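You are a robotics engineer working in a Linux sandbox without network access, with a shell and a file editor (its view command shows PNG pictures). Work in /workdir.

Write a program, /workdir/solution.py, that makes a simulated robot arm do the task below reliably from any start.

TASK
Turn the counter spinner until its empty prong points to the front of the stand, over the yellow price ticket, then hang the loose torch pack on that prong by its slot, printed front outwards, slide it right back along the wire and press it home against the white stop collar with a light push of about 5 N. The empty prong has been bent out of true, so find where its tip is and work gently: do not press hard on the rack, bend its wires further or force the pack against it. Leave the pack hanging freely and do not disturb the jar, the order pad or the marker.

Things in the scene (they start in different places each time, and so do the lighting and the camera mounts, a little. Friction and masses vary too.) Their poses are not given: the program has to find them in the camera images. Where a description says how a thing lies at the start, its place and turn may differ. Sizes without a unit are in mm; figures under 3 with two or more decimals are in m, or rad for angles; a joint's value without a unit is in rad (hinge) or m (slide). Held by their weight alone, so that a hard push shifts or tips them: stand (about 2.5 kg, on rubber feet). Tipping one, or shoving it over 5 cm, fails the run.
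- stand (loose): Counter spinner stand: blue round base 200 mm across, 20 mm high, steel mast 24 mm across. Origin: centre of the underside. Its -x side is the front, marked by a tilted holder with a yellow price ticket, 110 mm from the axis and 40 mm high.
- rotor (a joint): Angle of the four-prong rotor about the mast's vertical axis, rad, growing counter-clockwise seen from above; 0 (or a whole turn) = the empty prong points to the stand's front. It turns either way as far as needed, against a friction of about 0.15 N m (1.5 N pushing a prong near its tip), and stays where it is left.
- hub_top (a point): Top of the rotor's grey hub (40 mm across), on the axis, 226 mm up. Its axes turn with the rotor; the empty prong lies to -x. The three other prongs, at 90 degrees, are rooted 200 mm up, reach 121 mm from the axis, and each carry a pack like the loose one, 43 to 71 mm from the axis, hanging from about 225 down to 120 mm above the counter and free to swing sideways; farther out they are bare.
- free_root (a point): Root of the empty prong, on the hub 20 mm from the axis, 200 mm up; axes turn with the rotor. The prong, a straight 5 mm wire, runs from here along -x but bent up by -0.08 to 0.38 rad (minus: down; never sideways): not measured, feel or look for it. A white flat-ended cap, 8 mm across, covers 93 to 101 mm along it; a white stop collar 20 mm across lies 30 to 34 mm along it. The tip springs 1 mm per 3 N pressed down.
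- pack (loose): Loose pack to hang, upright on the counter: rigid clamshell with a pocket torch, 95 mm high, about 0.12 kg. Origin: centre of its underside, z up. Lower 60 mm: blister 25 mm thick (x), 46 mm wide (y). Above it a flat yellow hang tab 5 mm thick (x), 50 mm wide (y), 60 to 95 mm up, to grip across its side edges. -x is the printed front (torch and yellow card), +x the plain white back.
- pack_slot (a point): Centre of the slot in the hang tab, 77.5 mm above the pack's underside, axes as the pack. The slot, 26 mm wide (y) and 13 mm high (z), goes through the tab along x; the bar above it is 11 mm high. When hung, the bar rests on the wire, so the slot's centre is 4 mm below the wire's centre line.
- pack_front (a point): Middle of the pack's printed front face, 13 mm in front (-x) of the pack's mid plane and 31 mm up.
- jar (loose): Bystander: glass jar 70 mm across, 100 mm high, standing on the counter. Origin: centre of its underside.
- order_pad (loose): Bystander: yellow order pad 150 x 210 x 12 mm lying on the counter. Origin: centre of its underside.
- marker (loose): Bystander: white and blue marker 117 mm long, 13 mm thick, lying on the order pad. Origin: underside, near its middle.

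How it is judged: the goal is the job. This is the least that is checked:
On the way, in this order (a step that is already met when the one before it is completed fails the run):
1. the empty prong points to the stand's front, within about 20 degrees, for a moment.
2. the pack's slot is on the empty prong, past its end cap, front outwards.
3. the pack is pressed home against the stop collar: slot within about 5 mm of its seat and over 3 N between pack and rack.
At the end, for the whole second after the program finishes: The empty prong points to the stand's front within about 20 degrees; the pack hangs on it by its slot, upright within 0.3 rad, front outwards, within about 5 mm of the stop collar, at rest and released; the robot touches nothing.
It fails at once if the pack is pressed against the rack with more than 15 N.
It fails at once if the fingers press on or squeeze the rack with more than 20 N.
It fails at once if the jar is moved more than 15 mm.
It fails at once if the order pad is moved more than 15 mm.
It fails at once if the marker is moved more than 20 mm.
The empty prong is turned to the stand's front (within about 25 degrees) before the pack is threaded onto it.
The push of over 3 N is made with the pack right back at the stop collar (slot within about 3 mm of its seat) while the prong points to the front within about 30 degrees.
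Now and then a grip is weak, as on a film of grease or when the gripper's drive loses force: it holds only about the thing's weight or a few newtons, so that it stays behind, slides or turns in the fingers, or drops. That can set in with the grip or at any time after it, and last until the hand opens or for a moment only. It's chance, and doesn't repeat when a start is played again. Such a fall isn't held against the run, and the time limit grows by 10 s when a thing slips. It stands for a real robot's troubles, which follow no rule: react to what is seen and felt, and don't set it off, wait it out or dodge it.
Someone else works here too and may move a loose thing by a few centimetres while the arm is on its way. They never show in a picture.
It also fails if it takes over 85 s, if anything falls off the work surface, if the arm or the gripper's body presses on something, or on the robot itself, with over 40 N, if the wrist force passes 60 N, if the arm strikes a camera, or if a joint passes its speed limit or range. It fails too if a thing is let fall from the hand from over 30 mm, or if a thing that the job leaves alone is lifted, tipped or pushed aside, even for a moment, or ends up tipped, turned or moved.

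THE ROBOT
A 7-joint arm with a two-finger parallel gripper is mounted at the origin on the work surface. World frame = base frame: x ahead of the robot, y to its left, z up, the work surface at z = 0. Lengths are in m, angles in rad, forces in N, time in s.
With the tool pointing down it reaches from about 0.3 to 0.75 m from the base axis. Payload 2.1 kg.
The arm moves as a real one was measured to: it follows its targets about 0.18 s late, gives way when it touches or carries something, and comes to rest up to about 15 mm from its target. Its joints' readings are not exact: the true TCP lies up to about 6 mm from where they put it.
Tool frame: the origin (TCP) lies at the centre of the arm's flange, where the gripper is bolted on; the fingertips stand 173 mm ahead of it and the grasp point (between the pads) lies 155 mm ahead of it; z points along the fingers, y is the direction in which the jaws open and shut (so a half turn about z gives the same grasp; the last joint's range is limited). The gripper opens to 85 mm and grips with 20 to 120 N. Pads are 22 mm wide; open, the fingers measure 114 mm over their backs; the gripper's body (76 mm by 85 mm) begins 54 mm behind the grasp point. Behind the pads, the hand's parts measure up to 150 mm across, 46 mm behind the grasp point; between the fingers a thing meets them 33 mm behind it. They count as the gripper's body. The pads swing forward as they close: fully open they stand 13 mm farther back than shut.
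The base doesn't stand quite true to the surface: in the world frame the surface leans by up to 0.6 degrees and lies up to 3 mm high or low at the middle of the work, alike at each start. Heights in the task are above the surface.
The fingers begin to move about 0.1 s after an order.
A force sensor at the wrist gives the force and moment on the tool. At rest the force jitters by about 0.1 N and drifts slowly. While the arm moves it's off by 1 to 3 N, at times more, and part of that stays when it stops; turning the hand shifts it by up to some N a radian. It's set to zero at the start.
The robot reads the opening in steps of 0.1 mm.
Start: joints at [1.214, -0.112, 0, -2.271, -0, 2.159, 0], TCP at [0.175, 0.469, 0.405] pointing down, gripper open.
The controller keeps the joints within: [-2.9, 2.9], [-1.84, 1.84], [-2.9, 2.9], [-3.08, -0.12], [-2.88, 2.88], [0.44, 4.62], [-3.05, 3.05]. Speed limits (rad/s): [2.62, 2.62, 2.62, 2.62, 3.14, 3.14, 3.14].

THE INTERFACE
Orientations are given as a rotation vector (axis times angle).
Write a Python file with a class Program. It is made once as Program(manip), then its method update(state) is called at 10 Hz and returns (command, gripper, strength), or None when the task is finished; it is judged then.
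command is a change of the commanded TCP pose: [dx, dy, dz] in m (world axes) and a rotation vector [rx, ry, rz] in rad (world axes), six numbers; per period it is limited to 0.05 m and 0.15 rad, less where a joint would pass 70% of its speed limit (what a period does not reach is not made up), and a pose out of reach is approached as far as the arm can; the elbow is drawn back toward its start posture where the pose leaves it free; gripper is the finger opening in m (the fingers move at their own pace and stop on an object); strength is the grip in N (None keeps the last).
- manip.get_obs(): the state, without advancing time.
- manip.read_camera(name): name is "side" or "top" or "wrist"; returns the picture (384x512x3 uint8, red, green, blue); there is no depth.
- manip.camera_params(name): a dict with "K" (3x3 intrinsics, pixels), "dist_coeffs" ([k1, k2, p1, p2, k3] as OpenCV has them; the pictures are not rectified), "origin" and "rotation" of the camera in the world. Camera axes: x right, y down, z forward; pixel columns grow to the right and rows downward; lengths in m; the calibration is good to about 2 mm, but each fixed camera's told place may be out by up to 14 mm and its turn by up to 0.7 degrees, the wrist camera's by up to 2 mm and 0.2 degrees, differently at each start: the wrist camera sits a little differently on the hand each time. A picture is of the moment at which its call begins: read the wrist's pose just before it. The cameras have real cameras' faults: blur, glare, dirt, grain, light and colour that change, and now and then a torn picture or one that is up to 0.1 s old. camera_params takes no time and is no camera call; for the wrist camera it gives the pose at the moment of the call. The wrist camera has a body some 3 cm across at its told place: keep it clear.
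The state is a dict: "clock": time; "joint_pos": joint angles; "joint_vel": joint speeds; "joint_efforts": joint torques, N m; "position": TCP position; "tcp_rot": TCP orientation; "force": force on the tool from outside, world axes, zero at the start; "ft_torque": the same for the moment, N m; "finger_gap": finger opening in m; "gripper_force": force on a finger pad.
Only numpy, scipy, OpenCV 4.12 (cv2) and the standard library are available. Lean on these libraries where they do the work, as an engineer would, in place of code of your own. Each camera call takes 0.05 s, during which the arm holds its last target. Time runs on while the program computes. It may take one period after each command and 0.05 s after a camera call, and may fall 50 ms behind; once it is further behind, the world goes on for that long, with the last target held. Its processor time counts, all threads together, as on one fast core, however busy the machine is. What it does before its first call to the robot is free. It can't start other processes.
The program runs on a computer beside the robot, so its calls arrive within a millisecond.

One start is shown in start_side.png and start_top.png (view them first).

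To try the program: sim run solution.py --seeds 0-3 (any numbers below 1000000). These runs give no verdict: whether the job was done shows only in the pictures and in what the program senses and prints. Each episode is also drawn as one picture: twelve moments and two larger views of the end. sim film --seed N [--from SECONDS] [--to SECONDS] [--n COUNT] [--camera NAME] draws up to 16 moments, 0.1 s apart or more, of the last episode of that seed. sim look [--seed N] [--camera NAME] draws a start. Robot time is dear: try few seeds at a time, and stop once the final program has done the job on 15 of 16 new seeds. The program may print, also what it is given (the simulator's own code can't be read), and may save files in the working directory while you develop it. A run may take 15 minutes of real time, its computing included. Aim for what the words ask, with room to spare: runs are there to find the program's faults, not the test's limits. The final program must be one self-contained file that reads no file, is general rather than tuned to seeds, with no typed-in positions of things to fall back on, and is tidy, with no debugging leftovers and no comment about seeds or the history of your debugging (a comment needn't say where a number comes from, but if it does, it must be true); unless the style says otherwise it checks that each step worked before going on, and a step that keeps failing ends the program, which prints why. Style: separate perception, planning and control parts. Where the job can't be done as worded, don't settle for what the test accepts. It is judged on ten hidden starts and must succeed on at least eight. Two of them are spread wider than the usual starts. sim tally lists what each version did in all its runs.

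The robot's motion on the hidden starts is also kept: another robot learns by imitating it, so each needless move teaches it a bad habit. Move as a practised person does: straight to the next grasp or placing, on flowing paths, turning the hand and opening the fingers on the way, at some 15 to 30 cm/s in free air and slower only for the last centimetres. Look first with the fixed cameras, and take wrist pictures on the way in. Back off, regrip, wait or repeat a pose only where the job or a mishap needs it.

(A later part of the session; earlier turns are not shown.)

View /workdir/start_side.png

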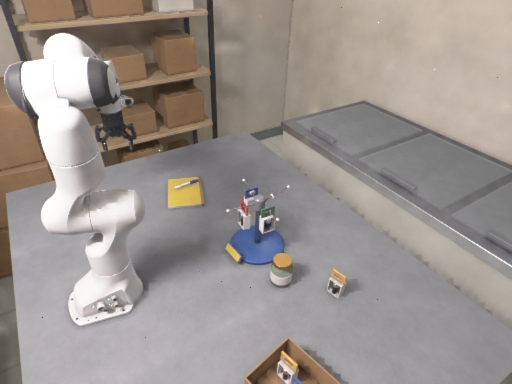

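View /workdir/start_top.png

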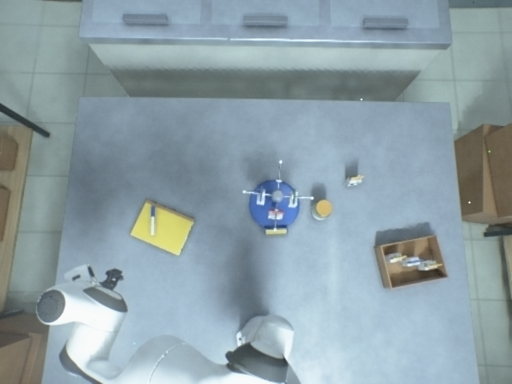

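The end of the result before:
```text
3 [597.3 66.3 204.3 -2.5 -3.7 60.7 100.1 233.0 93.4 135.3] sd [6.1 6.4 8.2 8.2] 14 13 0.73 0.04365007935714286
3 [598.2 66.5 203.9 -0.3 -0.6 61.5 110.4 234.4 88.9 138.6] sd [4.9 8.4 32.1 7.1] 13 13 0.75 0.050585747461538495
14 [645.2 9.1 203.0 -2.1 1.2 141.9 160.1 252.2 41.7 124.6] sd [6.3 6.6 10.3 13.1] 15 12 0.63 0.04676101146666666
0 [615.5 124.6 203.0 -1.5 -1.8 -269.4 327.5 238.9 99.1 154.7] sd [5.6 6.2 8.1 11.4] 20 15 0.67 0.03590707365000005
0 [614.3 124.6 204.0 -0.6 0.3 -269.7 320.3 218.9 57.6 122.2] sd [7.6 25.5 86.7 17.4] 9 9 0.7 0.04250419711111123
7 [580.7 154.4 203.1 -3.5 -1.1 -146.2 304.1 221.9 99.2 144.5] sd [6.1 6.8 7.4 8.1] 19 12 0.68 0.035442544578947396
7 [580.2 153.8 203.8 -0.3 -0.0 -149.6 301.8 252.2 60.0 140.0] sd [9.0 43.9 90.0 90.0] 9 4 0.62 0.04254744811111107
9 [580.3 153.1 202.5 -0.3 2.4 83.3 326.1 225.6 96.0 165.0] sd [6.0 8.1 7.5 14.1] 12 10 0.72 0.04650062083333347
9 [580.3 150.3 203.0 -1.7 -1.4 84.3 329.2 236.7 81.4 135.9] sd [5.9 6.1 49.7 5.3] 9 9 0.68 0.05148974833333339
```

```bash
cd /workdir; python3 - <<'E'
s=open('p2_fit.py').read()
s=s.replace('''    miss = edges.offsets - (steps @ edges.gains.T)[..., None]
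    return edges.strength * np.exp(-0.5 / width ** 2 * np.minimum(miss * miss, 400.0))''','''    miss = edges.offsets - (steps @ edges.gains.T).astype(np.float32)
    return edges.strength * bell(miss / width)''').replace("edges.offsets - (steps @ edges.gains.T).astype(np.float32)","edges.offsets - (steps @ edges.gains.T).astype(np.float32)[:, None]")
s=s.replace("def closeness",'''def bell(x):
    return np.exp(-0.5 * np.minimum(x * x, 40))


def closeness''')
s=s.replace("    return Edges(np.take_along_axis(strength, keep, 1), np.take_along_axis(offsets, keep, 1), gains)","""    return Edges(*(np.take_along_axis(table, keep, 1).T.astype(np.float32, order="C")
                   for table in (strength, offsets)), gains)""")
s=s.replace("weight.sum(-1, keepdims=True)","weight.sum(1, keepdims=True)").replace("weight.sum(-1)[:, None]","weight.sum(1)[:, None]").replace("edges.offsets).sum(-1)","edges.offsets).sum(1)").replace("0.8).max(-1).mean(-1)","0.8).max(1).mean(1)")
a=s.index("    some = Edges");b=s.index("    stiffness = np.linalg.inv(covariance)")
s=s[:a]+'''    some = np.arange(0, len(edges.gains), 1 + len(edges.gains) // 100)
    grid = np.arange(-reach, reach + 1, dtype=np.float32)[:, None, None]
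    table = (edges.strength * bell((edges.offsets - grid) / 2)).max(1)
    rows = np.clip(np.rint(steps @ edges.gains[some].T).astype(int) + reach, 0, 2 * reach)
    scores = table[rows, some].mean(1) - 0.001 * (draws ** 2).sum(1)
'''+s[b:]
open('p2_fit.py','w').write(s)
s=open('p1_perc.py').read()
s=s.replace('''            enter, leave = np.minimum(a, b).max(-1), np.maximum(a, b).min(-1)''','''            enter, leave = np.minimum(a, b).max(0), np.maximum(a, b).min(0)''')
a=s.index("        for frame, box in self.blockers");b=s.index("def hand_solids")
s=s[:a]+'''        solids = self.blockers + list(solids)
        if not solids:
            return seen
        inverse = np.array([frame.R.T for frame, _ in solids])
        origins = np.array([frame.p for frame, _ in solids])[..., None]
        corners = np.array([box for _, box in solids])[..., None]
        start, ray = inverse @ (points.T - origins), inverse @ (self.eye - points).T + 1e-12
        a, b = (corners[:, 0] + 1e-4 - start) / ray, (corners[:, 1] - 1e-4 - start) / ray
        enter, leave = np.minimum(a, b).max(1), np.maximum(a, b).min(1)
        return seen & ~((enter < leave) & (leave > 0) & (enter < 1)).any(0)


'''+s[b:]
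open('p1_perc.py','w').write(s)
s=open('p3_scene.py').read()
s=s.replace('''0, 0, stand.rotor, 0.15, 0.15],
                                [0.012, 0.012, 0.004, 0.005, 0.005, 0.08, 0.14, 0.01])''','''0, 0, stand.rotor, *BENDS],
                                [0.012, 0.012, 0.004, 0.004, 0.004, 0.08, 0.14, 0.012, 0.012, 0.012])''')
s=s.replace("3 * sigma, 0, 0])","3 * sigma, 0, 0, 0, 0])")
s=s.replace('''[0.0015] * 3 + [0.002, 0.002, 0.015, 0.025, 0.003],
                                 [0.006] * 3 + [0.01, 0.01, 0.08, 0.2, 0.02])
        noise = self.noise(8)''','''[0.002] * 3 + [0.002, 0.002, 0.015, 0.025] + [0.005] * 3,
                                 [0.006] * 3 + [0.01, 0.01, 0.08, 0.2] + [0.03] * 3)
        noise = self.noise(10)''').replace("0.03, 0.03, 0]))","0.03, 0.03, 0, 0, 0]))")
s=s.replace("[0.003 ** 2] * 3 + [0.0] * (size - 6)","[0.003 ** 2] * 3 + [0.008 ** 2] * (size - 6)")
open('p3_scene.py','w').write(s)
s=open('p0_head.py').read()
s=s.replace("HANG_DROP =","BENDS = (0.15, 0.235, 0.093, 0.138)  # mid-range for the empty prong; the loaded ones as measured\nHANG_DROP =")
open('p0_head.py','w').write(s)
s=open('p6_prog.py').read().replace("np.eye(8)","np.eye(10)");open('p6_prog.py','w').write(s)
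E
cat > replay.py <<'E'
exec(open('dbg.py').read())
class Fake:
    def __init__(s,pics): s.pics=pics;s.i=0
    def get_obs(s): return s.pics[s.i]['obs']
    def camera_params(s,n): return s.pics[s.i]['params'] if n=='wrist' else [p for p in s.pics if p['name']==n][0]['params']
    def read_camera(s,n): return s.pics[s.i]['im'] if n=='wrist' else [p for p in s.pics if p['name']==n][0]['im']
def replay(seed,cb):
    log,pics=load(seed);m=Fake(pics);sc=Scene(m);sc.survey();turned=False;last=None;t_last=0
    for l in log:
        ph=l['phase']
        if l['in_hand'] and not sc.in_hand: sc.expect_in_hand(toolof(l['st']))
        if l['pic'] is None or pics[l['pic']]['name']!='wrist' or 'release' in ph or ph=='': cb(sc,l,False);continue
        if not turned and l['st']['clock']-t_last>.5 and t_last>1:
            turned=True;e=np.eye(10)[5];sc.rack_track.drift(.06*e,wrap(sc.front-sc.rack.yaw)*e)
        t_last=l['st']['clock'];m.i=l['pic'];t0=time.process_time();sc.snapshot()
        if sc.in_hand: sc.watch_held_pack()
        sc.watch_rack()
        if not sc.in_hand and 'pick' in ph: sc.watch_loose_pack()
        sc.cpu=time.process_time()-t0;cb(sc,l,True)
if __name__=='__main__':
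  for seed in sys.argv[2:]:
    k=[0]
    def cb(sc,l,new):
        r=sc.rack;t=sc.rack_track
        if new and t.fixes and (t.fixes,t.misses)!=k[-1] or 'press' in l['phase'] and k[-1]!='p':
            k.append('p' if 'press' in l['phase'] else (t.fixes,t.misses))
            if len(k)%int(sys.argv[1])==0: print(seed,'%.2f'%l['st']['clock'],l['phase'][:5],fmt(t.state),'tip',fmt(r.prong(-.101*EX)),k[-1],'pk',fmt(sc.pack.p),'%.0f'%(sc.cpu*1000))
        if 'press' in l['phase']: sc.last=r.prong.inv()(toolof(l['st'])(sc.pack.p))
        cb.sc=sc
    replay(seed,cb);print('PRESS',fmt(getattr(cb.sc,'last',[])))
E
python3 replay.py 2 14 0 7
```

```text
14 2.48 turn_ [649.7 9.0 197.4 0.5 -0.6 -2310.3 164.9 234.2 91.5 138.0] tip [730.3 97.4 214.1] (1, 0) pk [689.7 -163.7 77.5] 43
14 2.77 turn_ [649.3 9.7 196.9 0.4 -1.0 -2311.5 159.3 233.4 91.1 138.3] tip [730.1 98.1 213.0] (3, 0) pk [689.7 -163.7 77.5] 63
14 5.97 turn_ [647.9 12.9 198.6 -2.6 0.8 141.3 169.7 230.8 87.4 136.8] tip [529.5 -3.9 215.8] (5, 0) pk [689.7 -163.7 77.5] 124
14 6.28 turn_ [645.0 10.2 203.4 -3.8 0.3 145.5 165.1 232.7 87.3 135.7] tip [526.7 -7.1 220.1] (2, 0) pk [689.7 -163.7 77.5] 111
14 6.58 turn_ [645.2 9.6 203.5 -4.4 0.8 144.7 164.7 235.4 85.3 134.4] tip [526.8 -7.6 220.2] (4, 0) pk [689.7 -163.7 77.5] 111
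14 6.88 pick/ [645.5 9.7 203.1 -4.5 0.8 143.9 159.2 235.7 83.5 133.2] tip [527.0 -7.4 219.3] (6, 0) pk [699.1 -181.9 79.1] 78
14 7.17 pick/ [645.4 9.3 204.2 -4.7 0.1 144.8 160.1 231.9 83.0 132.3] tip [526.9 -7.9 220.4] (8, 0) pk [699.0 -181.5 79.9] 157
14 7.47 pick/ [645.6 9.2 202.9 -4.8 -0.2 145.7 159.3 232.3 83.2 132.2] tip [527.1 -8.1 219.0] (10, 0) pk [698.6 -181.0 80.3] 109
14 7.78 pick/ [645.8 9.6 202.2 -4.7 -0.5 145.6 159.6 233.2 83.1 132.2] tip [527.4 -7.7 218.2] (12, 0) pk [698.3 -180.4 80.8] 96
14 8.07 pick/ [645.7 9.9 202.0 -4.8 -0.6 145.8 160.0 233.8 83.0 132.3] tip [527.3 -7.5 218.1] (13, 0) pk [699.3 -179.9 81.1] 142
14 15.47 carry [646.0 8.0 203.4 -4.8 0.2 144.8 160.8 234.4 82.9 132.4] tip [527.5 -9.2 219.7] (15, 0) pk [2.0 -0.6 151.4] 38
14 15.78 carry [646.0 7.8 203.4 -4.9 0.7 144.1 161.2 234.6 82.8 132.5] tip [527.6 -9.3 219.8] (17, 0) pk [2.0 -0.6 151.4] 78
14 16.07 carry [646.3 7.6 203.3 -5.0 -0.0 141.8 160.7 234.6 82.9 132.4] tip [527.8 -9.3 219.6] (19, 0) pk [2.0 -0.6 151.4] 79
14 16.38 carry [645.8 7.7 204.3 -4.9 0.2 139.7 161.0 234.9 82.8 132.3] tip [527.3 -8.9 220.6] (21, 0) pk [2.0 -0.6 151.4] 77
14 16.98 carry [645.8 7.3 203.4 -4.8 -1.5 142.5 159.9 235.1 83.2 131.8] tip [527.3 -9.6 219.4] (23, 0) pk [2.0 -0.5 151.4] 79
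14 17.27 carry [645.3 7.5 203.5 -4.6 -2.0 146.0 159.7 235.1 83.3 131.7] tip [526.8 -9.9 219.4] (25, 0) pk [2.1 -0.5 151.5] 38
14 17.57 carry [644.4 7.6 203.1 -4.3 -2.3 148.9 159.8 235.1 83.2 131.7] tip [526.0 -10.1 219.0] (27, 0) pk [2.1 -0.6 151.5] 39
14 17.88 carry [642.9 7.5 201.9 -4.5 -2.7 149.1 159.6 235.1 83.2 131.7] tip [524.5 -10.2 217.8] (29, 0) pk [2.1 -0.7 151.5] 49
14 18.18 carry [641.3 7.5 200.0 -4.7 -3.0 149.1 159.6 235.1 83.3 131.7] tip [522.9 -10.2 215.8] (30, 1) pk [2.1 -0.6 151.4] 50
14 18.48 carry [643.7 7.3 203.7 -4.8 -2.0 146.5 159.9 235.0 83.1 131.8] tip [525.2 -10.1 219.6] (32, 0) pk [2.0 -0.6 151.4] 78
14 18.77 threa [643.9 7.3 204.6 -4.7 -2.4 144.7 159.6 235.1 83.3 131.7] tip [525.4 -9.9 220.4] (34, 0) pk [2.0 -0.6 151.3] 78
14 19.07 threa [643.7 7.5 204.2 -4.8 -2.0 144.7 159.9 235.0 83.1 131.8] tip [525.3 -9.7 220.2] (36, 0) pk [2.0 -0.6 151.3] 67
14 19.38 threa [643.6 7.6 204.1 -4.9 -1.0 145.1 160.5 235.0 82.9 132.0] tip [525.2 -9.6 220.2] (38, 0) pk [2.0 -0.6 151.3] 78
PRESS []
0 2.04 turn_ [619.7 125.4 200.3 0.3 0.2 -1881.5 346.6 236.5 93.0 138.0] tip [654.8 234.9 234.6] (1, 0) pk [599.6 -111.9 77.5] 51
0 2.34 turn_ [614.3 125.0 205.6 1.7 1.6 -1898.3 339.3 243.7 92.7 137.7] tip [651.5 234.0 239.3] (3, 0) pk [599.6 -111.9 77.5] 49
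0 5.04 turn_ [615.0 125.1 203.5 2.3 -0.1 -280.1 333.2 243.6 95.0 137.6] tip [504.1 156.9 236.6] (5, 0) pk [599.6 -111.9 77.5] 49
0 5.34 turn_ [615.2 125.1 203.4 2.2 -1.2 -271.4 329.0 244.7 94.6 137.5] tip [503.8 156.1 235.9] (7, 0) pk [599.6 -111.9 77.5] 49
0 5.64 turn_ [615.4 124.7 203.4 2.2 -1.7 -270.1 327.4 245.3 94.9 138.0] tip [503.9 155.5 235.8] (9, 0) pk [599.6 -111.9 77.5] 50
0 5.94 pick/ [615.4 124.2 203.2 2.5 -1.3 -268.8 328.4 244.4 95.5 140.1] tip [503.9 154.9 235.7] (11, 0) pk [599.6 -111.9 77.5] 53
0 6.24 pick/ [615.5 124.2 203.4 2.4 -1.3 -268.8 329.4 243.8 95.9 140.4] tip [504.0 154.8 236.0] (13, 0) pk [599.6 -111.9 77.5] 63
0 6.54 pick/ [616.0 124.6 202.5 2.3 -1.7 -268.2 329.5 244.1 95.8 140.0] tip [504.5 155.2 235.0] (15, 0) pk [604.5 -118.9 79.3] 95
0 6.84 pick/ [615.9 124.5 202.6 2.4 -1.9 -268.6 329.0 243.6 95.8 139.7] tip [504.4 155.1 235.1] (17, 0) pk [604.3 -118.1 79.9] 81
0 7.14 pick/ [616.0 125.0 201.7 2.7 -1.7 -271.2 329.0 243.4 96.0 139.5] tip [504.6 155.9 234.2] (19, 0) pk [604.2 -117.1 80.6] 92
0 14.54 threa [614.9 123.7 201.5 2.9 -1.8 -267.3 329.1 243.5 96.0 139.5] tip [503.4 154.1 234.0] (21, 0) pk [1.1 -0.8 150.3] 38
0 15.14 threa [614.5 123.6 201.6 2.7 -1.8 -270.2 329.0 243.5 96.0 139.5] tip [503.0 154.3 234.1] (23, 0) pk [1.1 -0.7 150.3] 38
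0 15.44 threa [614.4 123.5 201.7 2.6 -1.8 -271.8 329.0 243.5 96.0 139.5] tip [503.0 154.4 234.2] (25, 0) pk [1.1 -0.7 150.3] 39
0 15.74 threa [614.2 123.8 202.2 2.7 -1.6 -271.2 329.1 243.5 96.0 139.5] tip [502.8 154.7 234.7] (27, 0) pk [1.1 -0.7 150.3] 40
0 16.04 threa [614.3 123.7 201.9 2.7 -1.7 -272.0 329.0 243.5 96.0 139.5] tip [502.9 154.6 234.4] (29, 0) pk [1.1 -0.7 150.3] 40
0 16.34 threa [614.5 123.7 202.7 1.6 -5.0 -272.2 327.7 243.4 96.1 138.9] tip [502.9 154.7 234.7] (31, 0) pk [1.1 -0.7 150.3] 49
0 16.64 threa [614.9 124.0 203.8 0.8 -7.6 -271.6 326.7 243.3 96.1 138.4] tip [503.2 155.0 235.4] (33, 0) pk [1.1 -0.7 150.3] 59
0 16.94 threa [614.6 124.5 203.7 0.9 -7.4 -271.4 326.8 243.3 96.1 138.4] tip [502.9 155.4 235.3] (35, 0) pk [1.1 -0.7 150.3] 51
PRESS [-35.1 -0.8 -4.6]
7 2.18 turn_ [587.1 154.5 199.7 -0.2 -0.1 2023.1 335.7 235.0 93.0 137.4] tip [637.5 50.8 233.0] (1, 0) pk [610.1 -150.6 77.5] 62
7 2.48 turn_ [586.1 153.6 201.0 -0.3 0.6 2022.0 338.2 235.0 93.0 143.2] tip [636.4 49.9 234.5] (3, 0) pk [610.1 -150.6 77.5] 61
7 5.18 turn_ [580.1 154.9 203.3 -4.6 -4.4 -130.8 328.0 236.6 92.3 152.9] tip [465.3 170.2 235.2] (5, 0) pk [610.1 -150.6 77.5] 47
7 5.48 turn_ [579.8 155.0 203.6 -6.3 -7.5 -140.2 321.5 237.2 92.2 155.7] tip [464.9 171.4 234.5] (7, 0) pk [610.1 -150.6 77.5] 49
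7 5.78 turn_ [580.0 154.9 203.6 -6.8 -8.6 -142.5 319.4 237.2 92.2 156.5] tip [465.0 171.6 234.2] (9, 0) pk [610.1 -150.6 77.5] 61
7 6.08 pick/ [580.2 154.2 202.8 -6.9 -8.5 -145.6 318.3 239.3 85.0 156.3] tip [465.3 171.3 233.3] (11, 0) pk [610.1 -150.6 77.5] 109
7 6.38 pick/ [580.5 154.2 203.1 -7.1 -8.9 -146.7 318.1 237.0 87.8 156.3] tip [465.5 171.4 233.5] (13, 0) pk [610.1 -150.6 77.5] 54
7 6.68 pick/ [581.3 154.2 202.8 -7.3 -8.8 -147.6 318.8 235.4 88.1 156.3] tip [466.4 171.5 233.4] (15, 0) pk [610.1 -150.6 77.5] 62
7 6.98 pick/ [582.5 154.1 202.6 -7.3 -9.2 -149.8 318.5 233.8 88.0 156.3] tip [467.5 171.6 233.0] (17, 0) pk [614.6 -164.0 78.7] 127
7 12.88 carry [580.2 152.7 204.1 -7.2 -8.9 -148.6 318.7 234.0 88.0 156.2] tip [465.3 170.1 234.6] (19, 0) pk [-0.9 0.6 150.8] 39
7 13.18 threa [580.3 152.6 204.1 -7.3 -8.9 -149.5 318.7 234.0 88.0 156.3] tip [465.4 170.1 234.5] (21, 0) pk [-0.9 0.6 150.8] 34
7 13.48 threa [580.3 152.8 204.0 -7.2 -8.9 -149.0 318.7 234.0 88.0 156.2] tip [465.4 170.2 234.5] (23, 0) pk [-0.9 0.6 150.8] 38
7 13.78 threa [580.0 152.7 204.1 -7.3 -8.9 -149.6 318.7 234.0 88.0 156.3] tip [465.1 170.2 234.6] (25, 0) pk [-0.9 0.5 150.7] 38
7 14.08 threa [579.9 152.7 204.1 -7.3 -8.9 -150.3 318.7 234.0 88.0 156.3] tip [465.0 170.3 234.6] (27, 0) pk [-1.0 0.5 150.7] 38
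7 14.38 threa [580.0 152.7 204.0 -7.3 -9.0 -150.8 318.6 234.0 88.0 156.3] tip [465.1 170.3 234.5] (29, 0) pk [-1.0 0.5 150.7] 38
7 14.68 threa [580.3 152.6 203.5 -7.4 -9.2 -151.0 318.5 233.9 88.0 156.3] tip [465.4 170.2 234.0] (31, 0) pk [-1.0 0.5 150.6] 38
7 14.98 threa [580.2 152.7 203.8 -7.5 -9.4 -151.5 318.4 233.9 87.9 156.3] tip [465.3 170.4 234.2] (33, 0) pk [-1.1 0.5 150.5] 36
7 15.28 threa [580.2 153.1 204.0 -7.6 -10.2 -150.3 318.0 233.8 87.8 156.3] tip [465.3 170.7 234.3] (35, 0) pk [-1.1 0.5 150.5] 60
7 15.58 threa [580.1 153.5 203.9 -7.5 -10.2 -149.5 318.0 233.8 87.8 156.3] tip [465.2 171.0 234.1] (37, 0) pk [-1.1 0.5 150.5] 51
PRESS [-35.1 -0.3 -4.6]
```

```bash
cd /workdir; export OMP_NUM_THREADS=1 OPENBLAS_NUM_THREADS=1; cat > a.py <<'E'
exec(open('replay.py').read().split("if __name__")[0])
T=[]
def cb(sc,l,new):
    t=l['st']['clock']
    if new and any(abs(t-a)<.07 for a in W):
        v=sc.view;r=sc.rack;u=v.project(r.prong(-.085*EX)[None])[0][0].astype(int);f=6
        im=cv2.resize(np.clip(v.rgb[:,:,::-1],0,255).astype(np.uint8),None,fx=f,fy=f,interpolation=cv2.INTER_CUBIC)
        draw(im,v,r.outline(v,pack_solids(sc.tool@sc.pack)),f=f);x,y=np.clip(u[0]-40,0,432),np.clip(u[1]-60,0,274)
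        T.append(im[y*f:(y+110)*f,x*f:(x+80)*f]);print(t,sc.cpu,sc.rack_track.misses)
W=[17.57,17.88,18.03,19.07];replay(14,cb)
W=[14.24,14.54,15.74,16.64];replay(0,cb)
sheet(T,4)
E
python3 a.py
```

View /workdir/pics/a.png

```text
17.575 0.0182439040000002 0
17.875 0.020657454999999825 0
18.025 0.02036906599999977 0
19.075 0.02064052599999977 0
14.2417 0.013626281000000073 0
14.5417 0.021659307000000183 0
15.7417 0.020102584999999618 0
16.6417 0.020210686000000422 0
```

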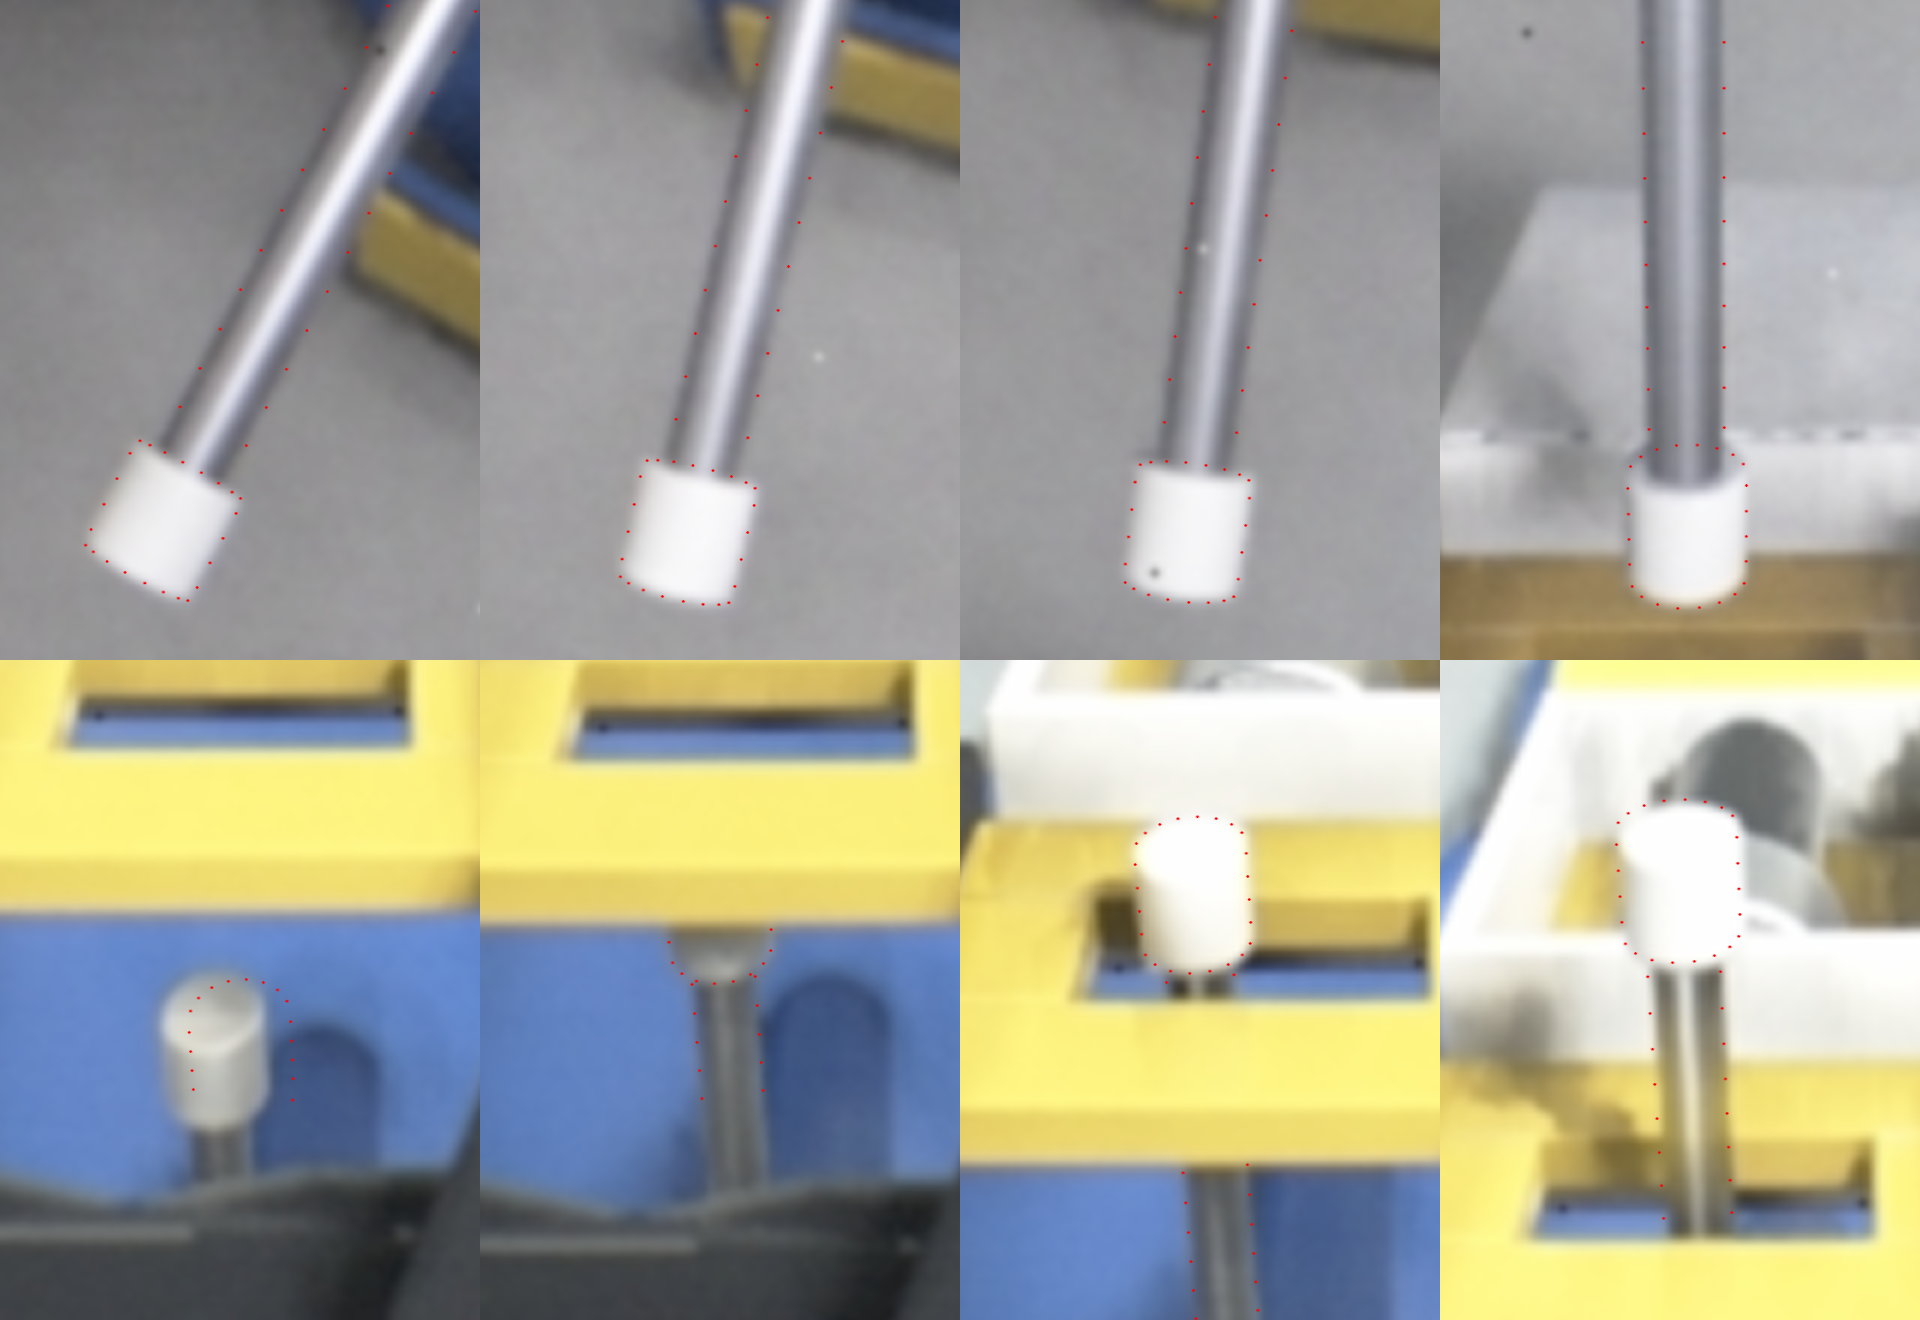

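```bash
cd /workdir; export OMP_NUM_THREADS=1 OPENBLAS_NUM_THREADS=1; python3 - <<'E'
s=open('p2_fit.py').read()
a=s.index("def rod_edges");b=s.index("def box_edges")
s=s[:a]+'''def rod_edges(a, b, radius, eye, step, ends=False):
    """The silhouette of a cylinder, its two sides and if asked for its ends, traced with the
    cylinder on the left as the eye sees it."""
    axis = unit(b - a)
    side = unit(np.cross(axis, eye - a))
    facing = np.cross(side, axis)
    edges = [line_edge(a + radius * side, b + radius * side, step),
             line_edge(b - radius * side, a - radius * side, step)]
    if ends:
        t = np.linspace(0.3, np.pi - 0.3, 10)[:, None]
        for end, sign in ((a, -1), (b, 1)):
            bulge = -facing if sign * axis @ (eye - end) > 0 else facing
            edges.append((end + radius * (np.cos(t) * side + np.sin(t) * bulge),
                          sign * (np.cos(t) * bulge - np.sin(t) * side)))
    return edges


'''+s[b:]
a=s.index("class Rack:");b=s.index("class Pack:")
s=s[:a]+'''class Rack:
    """State: the axis point at prong height (3), the axis's lean (2), the rotor's yaw, the
    upward bend of each prong (4, the empty one first), and how much thicker than they are
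    the wires and the white parts look (2)."""

    YAW, BEND, SWELL = 5, 6, 10

    def __init__(self, state):
        self.centre, self.yaw, self.bend = state[:3], state[self.YAW], state[self.BEND]
        self.swell = state[self.SWELL:]
        self.frame = Frame(turn([state[3], state[4], 0]) @ turn(self.yaw * EZ), self.centre)
        # A prong's frame lies at its root, with the wire along -x.
        self.prong, *self.loaded = (
            self.frame @ Frame(turn(k * np.pi / 2 * EZ), np.zeros(3))
            @ Frame(turn(state[self.BEND + k] * EY), -HUB_RADIUS * EX) for k in range(4))

    @staticmethod
    def spread(shift, lean, yaw, bend, other_bends, swell):
        """One figure for each part of the state."""
        return np.r_[np.ones(3) * shift, lean, lean, yaw, bend, [other_bends] * 3, swell, swell]

    def outline(self, view, solids=()):
        solids = list(solids) + [(self.frame, ((-0.018, -0.018, -0.015), (0.018, 0.018, 0.026))),
                                 (self.prong, ((-0.033, -0.007, -0.007), (-0.031, 0.007, 0.007)))]
        solids += [(f, ((-0.040, -0.026, -0.030), (-0.029, 0.026, 0.015))) for f in self.loaded]
        parts = []
        for k, prong in enumerate([self.prong] + self.loaded):
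            step = 0.005 if k else 0.003
            rods = [(0.008, COLLAR_BACK - 0.003, WIRE_RADIUS, step, False),
                    (0.040, CAP_START - 0.002, WIRE_RADIUS, step, False),
                    (CAP_START, PRONG_LENGTH, 0.004, step / 2, True)]
            if k == 0:
                rods.append((COLLAR_BACK, COLLAR_FACE, 0.010, 0.002, True))
            for a, b, radius, step, white in rods:
                points, tangents = stack(rod_edges(prong(-a * EX), prong(-b * EX), radius,
                                                   view.eye, step, white))
                kind = np.zeros((len(points), 6))
                kind[:, [k, 4 + white]] = 1
                parts.append((points, tangents, kind))
        points, tangents, kind = stack(parts)
        seen = view.sees(points, solids)
        points, tangents, kind = points[seen], tangents[seen], kind[seen]
        rising = [np.cross(f.R[:, 1], points - f.p) for f in [self.prong] + self.loaded]
        outward = unit(np.cross(tangents, view.eye - points))
        slopes = np.concatenate([rigid_derivatives(points, self.centre, np.eye(3)),
                                 np.stack(rising + [outward] * 2, 1) * kind[..., None]], 1)
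        return points + outward * (kind[:, 4:] @ self.swell)[:, None], tangents, slopes


'''+s[b:]
s=s.replace("(1500, 10)","(1500, 12)")
open('p2_fit.py','w').write(s)
s=open('p1_perc.py').read().replace("(0.040, 0.045, 0.074)","(0.040, 0.045, 0.072)");open('p1_perc.py','w').write(s)
s=open('p3_scene.py').read()
import re
s=s.replace('''stand.rotor, *BENDS],
                                [0.012, 0.012, 0.004, 0.004, 0.004, 0.08, 0.14, 0.012, 0.012, 0.012])''','''stand.rotor, *BENDS, 0, 0],
                                Rack.spread([0.012, 0.012, 0.004], 0.004, 0.08, 0.14, 0.01, 1e-5))''')
s=s.replace("[sigma, sigma, sigma, sigma, sigma, 3 * sigma, 0, 0, 0, 0]","Rack.spread(sigma, sigma, 3 * sigma, 0, 0, 0)")
a=s.index("    def noise");b=s.index("        fix = fit_edges(view, Rack, track.state")
s=s[:a]+'''    def noise(self, sigma):
        """Errors common to all edges of one picture, with the doubt about its moment added."""
        noise = np.diag(np.square(sigma))
        noise[:3, :3] += np.outer(self.blur, self.blur)
        return noise

    def watch_rack(self):
        view, track = self.view, self.rack_track
        solids = pack_solids(self.tool @ self.pack) if self.in_hand else []
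        area = track.search_area(Rack.spread(0.002, 0.002, 0.015, 0.025, 0.005, 0.0002),
                                 Rack.spread(0.006, 0.01, 0.08, 0.2, 0.03, 0.001))
        noise = self.noise(Rack.spread(0.0004, 0.004, 0.004, 0.008, 0.008, 0.0003))
'''+s[b:]
s=s.replace("[0.003, 0.003, 0, 0, 0, 0.03, 0.03, 0, 0, 0]","Rack.spread([0.003, 0.003, 0], 0, 0.03, 0.03, 0, 0)").replace("self.noise(6)","self.noise([0.0004] * 3 + [0.005] * 3)")
open('p3_scene.py','w').write(s)
for f in('p6_prog.py','replay.py'):
    s=open(f).read().replace("np.eye(10)","np.eye(12)").replace("fmt(t.state)","fmt(t.state[:7])");open(f,'w').write(s)
E
python3 replay.py 3 14 0 3 9; cat > a.py <<'E'
exec(open('replay.py').read().split("if __name__")[0])
def feat(view,pack):
    tw=unit(pack.inv()(view.eye)-[0,0,-.045])[0]
    P=pack(lattice(np.sign(tw)*.0125,span(.019,.002375),np.linspace(-.07,-.028,8)))
    if not view.sees(P).all() or abs(tw)<.15: return None
    L=np.log(view.cue(LIGHT,P).reshape(-1,8)+.05)
    d2=L[4:]+L[:-4]-2*L[2:-2]
    return round(abs(tw),2),round(float(np.median(np.abs(d2))),3),round(float(np.abs(L[2:]-L[:-2]).mean()),3),round(float(np.median(np.abs(L[2:]-L[:-2]))),3)
for s in (3,14,0,7,9):
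    F=[]
    def cb(sc,l,new):
        if new and sc.pack_track.fixes:
            f=feat(sc.view,sc.tool@sc.pack if sc.in_hand else sc.pack)
            if f: F.append((sc.in_hand,)+f)
    replay(s,cb);F=np.array(F,float)
    print(s,'loose',F[F[:,0]==0,1:].T);print('   held',np.percentile(F[F[:,0]==1,2:],[0,50,100],axis=0).T.tolist())
for i in range(16):
    d=pickle.load(open(f'data/s{i}.pkl','rb'));V=[View(d[c][0],d[c+'_p']) for c in ('top','side')]
    s=find_stand(V);find_jar(V);[ignore_ticket(v,s) for v in V];pack=find_pack(V)
    near=[*pack.p[:2],bearing(pack.R[:,0])]+lattice(span(.012,.002),span(.012,.002),0.)
    print(i,'FBBBeBBFFFeeeBeB'[i],[feat(v,place_pack(UPRIGHT,best_match(v,pack_stencil(UPRIGHT),near)[0])) for v in V])
E
python3 a.py | sed 's/np.float64//g'
```

```text
14 2.62 turn_ [643.0 9.2 205.4 0.6 -0.4 -2307.2 172.0] tip [723.3 97.7 222.8] (2, 0) pk [689.7 -163.7 77.5] 15
14 5.97 turn_ [644.8 10.3 203.3 0.1 -1.2 138.0 176.0] tip [526.5 -6.1 220.8] (5, 0) pk [689.7 -163.7 77.5] 13
14 6.42 turn_ [645.0 10.2 203.3 -0.8 -1.7 146.5 176.1] tip [526.9 -7.3 220.8] (8, 0) pk [689.7 -163.7 77.5] 14
14 6.88 pick/ [645.4 9.2 202.4 0.1 -2.0 142.5 175.0] tip [527.1 -7.8 219.7] (11, 0) pk [699.1 -181.8 79.2] 17
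14 7.33 pick/ [645.5 9.0 203.0 0.8 -2.6 143.0 173.0] tip [527.2 -8.0 220.1] (14, 0) pk [698.9 -181.2 80.1] 25
14 7.78 pick/ [645.7 9.5 202.5 0.7 -3.3 144.0 172.3] tip [527.4 -7.6 219.4] (17, 0) pk [698.3 -180.4 80.8] 26
14 8.22 pick/ [645.4 9.8 202.1 0.3 -3.9 146.8 172.0] tip [527.1 -7.6 218.9] (19, 0) pk [699.2 -179.9 81.2] 23
14 15.62 carry [645.5 8.0 203.7 -0.5 -3.3 147.7 172.3] tip [527.2 -9.6 220.7] (22, 0) pk [2.0 -0.6 151.4] 19
14 16.07 carry [645.7 7.3 203.9 -0.8 -3.4 145.0 172.2] tip [527.4 -10.0 220.8] (25, 0) pk [2.0 -0.6 151.4] 20
14 16.68 carry [646.0 7.3 203.8 -0.7 -3.8 143.6 172.1] tip [527.6 -9.8 220.7] (28, 0) pk [2.0 -0.6 151.4] 19
14 17.12 carry [645.5 7.1 203.7 -0.5 -4.2 145.4 172.0] tip [527.2 -10.2 220.5] (31, 0) pk [2.1 -0.5 151.5] 18
14 17.57 carry [644.7 7.5 203.8 0.1 -4.5 149.9 172.0] tip [526.5 -10.3 220.6] (34, 0) pk [2.1 -0.6 151.5] 20
14 18.02 carry [642.0 7.1 200.7 -0.7 -5.9 148.1 171.7] tip [523.7 -10.6 217.3] (37, 0) pk [2.1 -0.6 151.5] 20
14 18.48 carry [643.8 6.7 204.0 -0.6 -4.3 145.2 172.1] tip [525.4 -10.6 220.8] (40, 0) pk [2.0 -0.6 151.4] 20
14 18.93 threa [643.9 7.3 204.5 -0.5 -5.5 144.5 171.7] tip [525.5 -9.9 221.1] (43, 0) pk [2.0 -0.6 151.3] 20
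14 19.38 threa [643.7 7.2 204.1 -0.5 -5.4 143.5 171.7] tip [525.3 -9.9 220.7] (46, 0) pk [2.0 -0.6 151.3] 19
PRESS []
0 2.04 turn_ [613.0 126.9 200.8 0.6 1.6 -1890.0 278.0] tip [649.8 238.1 228.5] (2, 0) pk [599.6 -111.9 77.5] 13
0 2.49 turn_ [611.8 124.5 206.3 -0.4 3.0 -1902.7 271.2] tip [650.1 235.4 233.2] (4, 0) pk [599.6 -111.9 77.5] 25
0 5.34 turn_ [615.3 125.1 203.2 -5.3 8.5 -273.2 302.3] tip [503.4 156.7 234.1] (7, 0) pk [599.6 -111.9 77.5] 14
0 5.79 pick/ [615.5 124.3 203.3 -5.8 9.0 -269.5 306.5] tip [503.7 155.5 234.6] (10, 0) pk [599.6 -111.9 77.5] 16
0 6.24 pick/ [615.7 124.1 203.2 -5.8 9.0 -269.6 308.9] tip [503.9 155.2 234.7] (13, 0) pk [599.6 -111.9 77.5] 15
0 6.69 pick/ [615.9 124.5 202.1 -5.4 9.3 -270.6 310.5] tip [504.3 155.7 233.9] (16, 0) pk [604.6 -118.5 79.3] 25
0 7.14 pick/ [615.9 124.4 202.3 -5.0 9.8 -272.2 310.8] tip [504.3 155.8 234.1] (19, 0) pk [604.2 -117.1 80.5] 21
0 14.54 threa [615.2 123.3 202.1 -4.7 9.7 -267.1 310.9] tip [503.5 154.1 234.0] (22, 0) pk [1.1 -0.8 150.3] 18
0 15.29 threa [614.7 123.3 202.4 -4.8 9.8 -269.5 310.9] tip [503.0 154.4 234.2] (25, 0) pk [1.1 -0.7 150.3] 17
0 15.74 threa [614.5 123.6 202.6 -4.8 9.9 -268.9 311.0] tip [502.9 154.6 234.5] (28, 0) pk [1.1 -0.7 150.3] 17
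0 16.19 threa [614.6 123.8 202.9 -4.9 9.4 -268.6 310.8] tip [502.9 154.7 234.7] (31, 0) pk [1.1 -0.7 150.3] 17
0 16.64 threa [614.7 124.2 203.9 -4.9 9.4 -268.5 310.8] tip [503.0 155.2 235.6] (34, 0) pk [1.1 -0.7 150.3] 18
0 17.04 press [614.5 124.5 203.4 -5.0 9.1 -268.2 310.7] tip [502.8 155.5 235.2] p pk [1.1 -0.7 150.3] 19
PRESS [-35.1 -0.7 -4.5]
3 2.33 turn_ [609.1 43.8 205.9 -0.2 0.2 1228.0 141.9] tip [568.8 -69.2 220.2] (2, 0) pk [615.8 -176.6 77.5] 13
3 2.78 turn_ [598.0 65.6 204.8 -1.3 -0.3 1224.0 116.0] tip [557.1 -47.6 216.7] (2, 0) pk [615.8 -176.6 77.5] 27
3 5.03 turn_ [596.0 67.4 205.4 -3.1 -0.9 65.7 111.4] tip [475.9 59.5 216.6] (5, 0) pk [615.8 -176.6 77.5] 13
3 5.48 pick/ [596.5 66.9 205.4 -3.1 -1.2 63.6 110.0] tip [476.3 59.2 216.3] (8, 0) pk [615.8 -176.6 77.5] 16
3 5.93 pick/ [597.6 66.8 206.1 -2.8 -1.0 60.5 105.3] tip [477.3 59.5 216.6] (10, 0) pk [615.8 -176.6 77.5] 16
3 6.38 pick/ [598.5 66.8 203.5 -2.4 -2.2 60.3 105.4] tip [478.3 59.5 213.8] (13, 0) pk [617.8 -180.7 79.6] 26
3 6.98 pick/ [598.7 66.6 203.0 -2.6 -2.3 60.8 105.4] tip [478.5 59.3 213.4] (16, 0) pk [617.7 -179.4 80.0] 23
3 12.88 carry [598.9 64.7 204.7 -2.7 -1.4 57.5 106.1] tip [478.7 57.9 215.2] (19, 0) pk [-0.7 -0.1 149.8] 20
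3 13.33 carry [598.3 64.8 205.3 -2.6 -0.8 60.1 106.6] tip [478.1 57.6 216.0] (22, 0) pk [-0.8 0.0 149.7] 21
3 13.78 carry [598.5 64.8 204.9 -2.6 -1.0 58.7 106.5] tip [478.2 57.8 215.5] (25, 0) pk [-0.9 0.1 149.7] 21
3 14.23 threa [598.6 64.9 205.2 -2.6 -1.7 57.9 105.9] tip [478.3 58.0 215.7] (28, 0) pk [-0.9 0.1 149.6] 21
3 14.68 threa [598.4 65.4 205.0 -2.6 -1.1 58.0 106.4] tip [478.2 58.4 215.6] (31, 0) pk [-0.8 0.1 149.7] 21
3 15.13 threa [598.2 65.7 204.4 -3.9 1.2 60.2 107.7] tip [478.0 58.5 215.4] (34, 0) pk [-0.8 0.2 149.7] 22
3 15.58 threa [598.4 65.9 204.5 -4.6 2.5 61.2 108.6] tip [478.2 58.6 215.8] (37, 0) pk [-0.8 0.1 149.7] 23
3 16.03 threa [598.1 65.9 203.8 -3.5 2.7 61.2 109.8] tip [478.0 58.6 215.3] (40, 0) pk [-0.9 0.1 149.7] 21
3 16.48 threa [598.1 66.5 204.0 -3.5 2.3 61.4 109.6] tip [478.0 59.2 215.4] (43, 0) pk [-1.0 0.1 149.5] 20
PRESS [-37.3 -0.2 -4.2]
9 2.20 turn_ [575.5 149.3 202.0 -0.3 -0.9 -2024.5 279.0] tip [626.8 254.5 229.8] (2, 0) pk [528.0 -293.6 77.5] 15
9 5.45 turn_ [580.8 151.3 203.8 -1.1 -3.0 39.9 276.8] tip [463.7 146.7 231.1] (5, 0) pk [528.0 -293.6 77.5] 15
9 5.90 turn_ [581.5 151.7 203.7 0.3 -3.5 42.7 271.9] tip [464.2 146.7 230.5] (8, 0) pk [528.0 -293.6 77.5] 14
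9 6.35 pick/ [581.9 151.2 203.6 1.4 -3.1 45.3 269.6] tip [464.6 145.9 230.1] (9, 1) pk [528.0 -293.6 77.5] 15
9 6.80 pick/ [582.1 152.1 203.2 -0.6 -5.0 79.4 296.2] tip [465.7 142.8 232.1] (4, 0) pk [526.1 -311.8 80.2] 31
9 13.00 carry [581.2 149.4 204.2 -1.0 -3.4 65.5 301.9] tip [464.9 141.8 233.9] (7, 0) pk [-0.8 -1.0 150.9] 22
9 13.45 carry [580.6 149.0 205.0 -0.4 -2.7 71.2 304.5] tip [464.5 140.7 234.9] (10, 0) pk [-1.0 -1.0 150.9] 21
9 13.90 carry [580.7 149.0 205.4 0.4 -1.4 77.0 308.6] tip [464.8 140.1 235.9] (13, 0) pk [-1.4 -1.1 152.1] 25
9 14.35 threa [581.0 148.8 205.5 0.4 -1.5 77.2 308.5] tip [465.1 139.8 236.0] (16, 0) pk [-1.4 -1.1 152.2] 23
9 14.80 threa [580.9 149.0 204.8 0.7 -0.5 77.7 311.4] tip [465.1 139.9 235.7] (19, 0) pk [-1.3 -1.1 152.3] 25
9 15.25 threa [580.7 149.6 204.3 0.9 -0.0 79.2 312.8] tip [465.0 140.4 235.4] (22, 0) pk [-1.3 -1.1 152.3] 22
9 15.70 threa [580.4 149.6 203.8 1.8 -0.6 78.7 315.7] tip [464.8 140.4 235.0] (24, 0) pk [-1.3 -1.1 152.3] 23
9 16.15 threa [580.5 149.8 203.7 1.7 0.1 79.7 316.6] tip [464.9 140.5 235.1] (27, 0) pk [-1.3 -1.1 152.3] 21
9 16.60 threa [580.8 150.3 204.1 2.0 0.8 80.4 316.7] tip [465.2 140.9 235.6] (30, 0) pk [-1.2 -1.1 152.4] 23
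PRESS [-36.2 -0.1 -5.5]
3 loose [[0.3   0.3   0.29  0.28  0.27  0.28  0.29  0.31  0.32  0.35  0.37  0.39  0.41  0.43 ]
 [0.014 0.013 0.014 0.015 0.016 0.014 0.007 0.014 0.01  0.009 0.017 0.015 0.015 0.016]
 [0.017 0.012 0.017 0.014 0.014 0.015 0.01  0.01  0.01  0.012 0.014 0.016 0.017 0.016]
 [0.013 0.01  0.015 0.011 0.011 0.011 0.009 0.008 0.009 0.008 0.012 0.013 0.013 0.015]]
   held [[0.011, 0.017, 0.118], [0.01, 0.014, 0.149], [0.007, 0.012, 0.068]]
14 loose [[0.46  0.45  0.44  0.42  0.38  0.34  0.3   0.25  0.2   0.15  0.19  0.23  0.27  0.31  0.35  0.38  0.4   0.42  0.43  0.45  0.47 ]
 [0.21  0.186 0.251 0.208 0.222 0.189 0.183 0.124 0.151 0.006 0.007 0.008 0.008 0.011 0.006 0.006 0.009 0.011 0.009 0.01  0.011]
 [0.132 0.13  0.167 0.147 0.142 0.152 0.151 0.114 0.107 0.007 0.007 0.007 0.007 0.009 0.004 0.004 0.008 0.009 0.008 0.009 0.009]
 [0.098 0.091 0.13  0.116 0.115 0.119 0.131 0.097 0.087 0.004 0.006 0.005 0.006 0.007 0.003 0.004 0.006 0.007 0.007 0.007 0.007]]
   held [[0.01, 0.016, 0.13], [0.009, 0.014, 0.104], [0.007, 0.011, 0.037]]
0 loose [[0.45  0.41  0.35  0.3   0.24  0.18  0.16  0.2   0.25  0.29  0.33  0.37  0.4   0.41  0.43  0.45 ]
 [0.    0.    0.004 0.    0.    0.    0.159 0.136 0.155 0.151 0.199 0.265 0.252 0.216 0.26  0.255]
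 [0.    0.    0.004 0.    0.003 0.001 0.107 0.106 0.121 0.119 0.138 0.191 0.19  0.164 0.175 0.179]
 [0.    0.    0.003 0.    0.    0.    0.085 0.079 0.092 0.104 0.099 0.14  0.132 0.1   0.12  0.137]]
   held [[0.237, 0.3035, 0.439], [0.176, 0.2285, 0.285], [0.115, 0.156, 0.266]]
7 loose [[0.15  0.22  0.3   0.34  0.36  0.38  0.39  0.42  0.44 ]
 [0.007 0.127 0.149 0.201 0.222 0.216 0.222 0.176 0.221]
 [0.017 0.105 0.153 0.151 0.169 0.175 0.178 0.173 0.184]
 [0.005 0.071 0.109 0.109 0.125 0.12  0.119 0.128 0.118]]
   held [[0.2, 0.219, 0.349], [0.159, 0.175, 0.246], [0.114, 0.1305, 0.193]]
9 loose [[0.16  0.17  0.25  0.31  0.34  0.36  0.38  0.4   0.42  0.44 ]
 [0.012 0.145 0.17  0.2   0.23  0.244 0.257 0.243 0.233 0.249]
 [0.018 0.105 0.134 0.16  0.174 0.178 0.187 0.178 0.182 0.181]
 [0.01  0.09  0.109 0.121 0.11  0.134 0.138 0.127 0.132 0.134]]
   held [[0.136, 0.2305, 0.443], [0.101, 0.1765, 0.27], [0.077, 0.1245, 0.22]]
0 F [((0.16), 0.01, 0.018, 0.011), ((0.43), 0.104, 0.124, 0.101)]
1 B [None, ((0.59), 0.007, 0.01, 0.009)]
2 B [None, ((0.62), 0.005, 0.011, 0.007)]
3 B [((0.25), 0.016, 0.036, 0.031), ((0.46), 0.01, 0.034, 0.011)]
4 e [((0.21), 0.096, 0.081, 0.068), None]
5 B [None, ((0.32), 0.007, 0.022, 0.005)]
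6 B [None, ((0.67), 0.007, 0.007, 0.005)]
7 F [None, ((0.72), 0.094, 0.129, 0.106)]
8 F [None, ((0.66), 0.138, 0.166, 0.132)]
9 F [None, ((0.6), 0.137, 0.155, 0.119)]
10 e [((0.26), 0.074, 0.076, 0.069), ((0.21), 0.043, 0.042, 0.039)]
11 e [((0.16), 0.002, 0.013, 0.007), None]
12 e [((0.27), 0.017, 0.034, 0.03), ((0.22), 0.016, 0.027, 0.025)]
13 B [None, ((0.45), 0.007, 0.014, 0.006)]
14 e [((0.31), 0.036, 0.08, 0.084), None]
15 B [None, ((0.67), 0.006, 0.012, 0.007)]
```

```bash
cd /workdir; export OMP_NUM_THREADS=1 OPENBLAS_NUM_THREADS=1; cat > a.py <<'E'
exec(open('replay.py').read().split("if __name__")[0])
for s in (3,14,0,7,9):
    R=[]
    def cb(sc,l,new):
        if new and l['st']['clock']>4.7 and sc.rack_track.fixes: R.append((sc.view,sc.manip.get_obs(),pack_solids(sc.tool@sc.pack) if sc.in_hand else []))
        cb.x=sc.rack_track.state
    replay(s,cb);x=cb.x;F=[]
    for v,o,sol in R:
        f=fit_edges(v,Rack,x,np.diag(np.square(Rack.spread(.003,.003,.02,.01,.005,.0002))),sol)
        if f and f.support>.55:
            tw=jacobian(o['joint_pos'])@o['joint_vel'];g=np.zeros(12);g[:3]=tw[:3]+np.cross(tw[3:],x[:3]-o['position']);g[3:6]=tw[3:]
            H=f.information*4*min(1,30/f.count/f.support);N=np.diag(np.square(Rack.spread(.0004,.003,.003,.005,.005,.0003)));H=H@np.linalg.inv(np.eye(12)+N@H)
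            F.append((o['clock'],f.state-x,g,H))
    out=[]
    for grp in ([f for f in F if f[0]<9],[f for f in F if f[0]>9]):
        A=np.diag(np.r_[Rack.spread(.005,.005,.02,.02,.01,1e-4),.1]**-2.);b=np.zeros(13)
        for t,r,g,H in grp:
            M=np.c_[np.eye(12),g];A+=M.T@H@M;b+=M.T@H@r
        z=np.linalg.solve(A,b);print(s,len(grp),'tau %.1f +- %.1f ms'%(z[-1]*1e3,1e3*np.sqrt(np.linalg.inv(A)[-1,-1])),fmt(z[:7]))
        if s==14:
          for t,r,g,H in grp:
            e=np.linalg.solve(H+np.diag(Rack.spread(.005,.002,.005,.005,.005,.0003)**-2.),H@(r-z[:12]));print('   %.2f'%t,fmt(e[:3]),fmt(g[:6],n=0))
E
python3 a.py
```

```text
3 14 tau 4.1 +- 0.8 ms [-1.0 0.4 -0.1 0.2 -4.1 1.1 -1.2]
3 27 tau -4.0 +- 1.1 ms [0.3 -0.9 0.4 0.1 -1.1 0.2 -0.8]
14 16 tau 4.2 +- 1.1 ms [1.7 2.3 -1.4 -1.3 1.1 -0.5 -2.7]
   5.92 [-0.4 0.9 0.5] [16 -3 1 30 -1 -13]
   6.08 [-0.3 0.8 0.7] [3 -2 1 14 -3 -30]
   6.22 [-0.2 0.9 0.5] [6 -22 34 -92 -25 -85]
   6.38 [-0.2 0.6 0.6] [3 -0 101 -5 -16 -280]
   6.53 [-0.1 0.1 0.3] [33 3 161 18 -33 -447]
   6.67 [-0.1 -0.1 -0.6] [30 11 139 36 -44 -335]
   6.83 [0.2 -0.2 -1.1] [0 6 31 31 -4 8]
   6.97 [0.1 -0.9 1.2] [-41 -34 -16 19 2 625]
   7.12 [0.1 -0.5 0.4] [-52 -64 -25 6 1 814]
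   7.28 [0.2 -0.4 0.1] [-60 -64 -16 9 -1 841]
   7.42 [0.2 -0.3 -0.2] [-73 -73 -12 -43 3 867]
   7.58 [0.3 -0.0 -0.5] [-84 -72 -10 -39 13 869]
   7.72 [0.4 0.2 -0.6] [-89 -69 -4 -3 6 866]
   7.88 [-3.0 -4.0 0.4] [-98 -77 -5 2 5 863]
   8.03 [0.2 0.1 -0.3] [-107 -80 -11 -8 11 881]
   8.18 [-0.0 0.1 -0.3] [-106 -80 -20 -10 -4 867]
14 28 tau 5.1 +- 1.5 ms [0.7 0.1 -0.2 -2.9 4.5 4.2 -3.0]
   15.43 [1.1 0.1 0.4] [112 -46 1 14 -1 -868]
   15.57 [1.3 0.4 0.1] [105 -58 -0 -10 8 -860]
   15.72 [1.4 0.4 -0.0] [102 -73 3 -27 7 -867]
   15.88 [1.3 0.2 0.1] [102 -69 9 2 -4 -868]
   16.02 [1.4 0.0 -0.1] [101 -61 6 13 -4 -862]
   16.18 [1.4 0.2 -0.2] [95 -65 -1 -6 8 -859]
   16.32 [1.5 0.1 -0.2] [91 -68 -1 -15 6 -855]
   16.48 [1.7 -0.2 -0.6] [89 -73 7 -1 1 -858]
   16.62 [1.7 0.0 -0.4] [85 -78 13 8 -6 -858]
   16.77 [1.5 -0.1 -0.4] [77 -85 7 -0 3 -859]
   16.93 [1.2 0.2 -0.6] [73 -95 -5 -23 9 -862]
   17.07 [1.0 0.2 -0.5] [72 -81 -24 -41 20 -858]
   17.23 [0.8 0.4 -0.4] [64 -66 -36 -61 55 -849]
   17.38 [0.8 0.1 0.7] [69 -52 -30 -90 35 -836]
   17.52 [0.3 0.5 0.2] [41 -38 -41 -110 141 -836]
   17.68 [-0.8 0.9 -1.5] [33 -31 -46 -130 163 -835]
   17.82 [-0.9 -1.9 -1.8] [27 -16 -51 -109 167 -770]
   17.98 [-3.7 0.5 -5.6] [23 -11 -46 -104 127 -567]
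   18.12 [-0.6 -0.8 1.1] [23 -8 -34 -28 70 -373]
   18.27 [-0.6 -0.6 0.5] [17 -11 -35 -26 56 -221]
   18.43 [-0.4 -0.3 0.7] [31 -5 -20 -16 20 -108]
   18.57 [-0.5 0.2 0.5] [40 3 -12 2 -2 -17]
   18.73 [-0.3 -0.4 0.3] [37 5 -12 6 11 5]
   18.88 [-0.6 -0.3 -0.1] [33 5 -7 6 -6 6]
   19.02 [-0.9 -0.3 -1.4] [22 5 -4 3 -5 7]
   19.18 [-0.8 -0.4 -0.2] [17 8 -2 2 4 10]
   19.32 [-0.7 -0.3 -0.2] [22 5 1 3 -11 5]
   19.48 [-0.8 -0.2 -0.2] [21 4 -2 2 -4 6]
0 15 tau 0.0 +- 1.0 ms [1.1 -0.1 -0.5 -0.6 -2.7 -2.7 3.5]
0 17 tau 10.5 +- 9.2 ms [-0.5 -0.4 0.3 0.1 0.1 0.5 1.7]
7 13 tau 2.5 +- 0.9 ms [0.7 1.1 -1.4 0.3 -2.1 5.3 0.3]
7 21 tau -12.6 +- 3.7 ms [0.3 -0.7 0.3 -0.1 -0.1 -0.1 -3.8]
9 12 tau 0.8 +- 0.9 ms [-0.2 2.4 -1.1 -2.0 5.2 1.4 2.2]
9 27 tau -2.8 +- 1.0 ms [-0.2 -0.8 -0.3 -1.7 -0.2 0.6 4.5]
```

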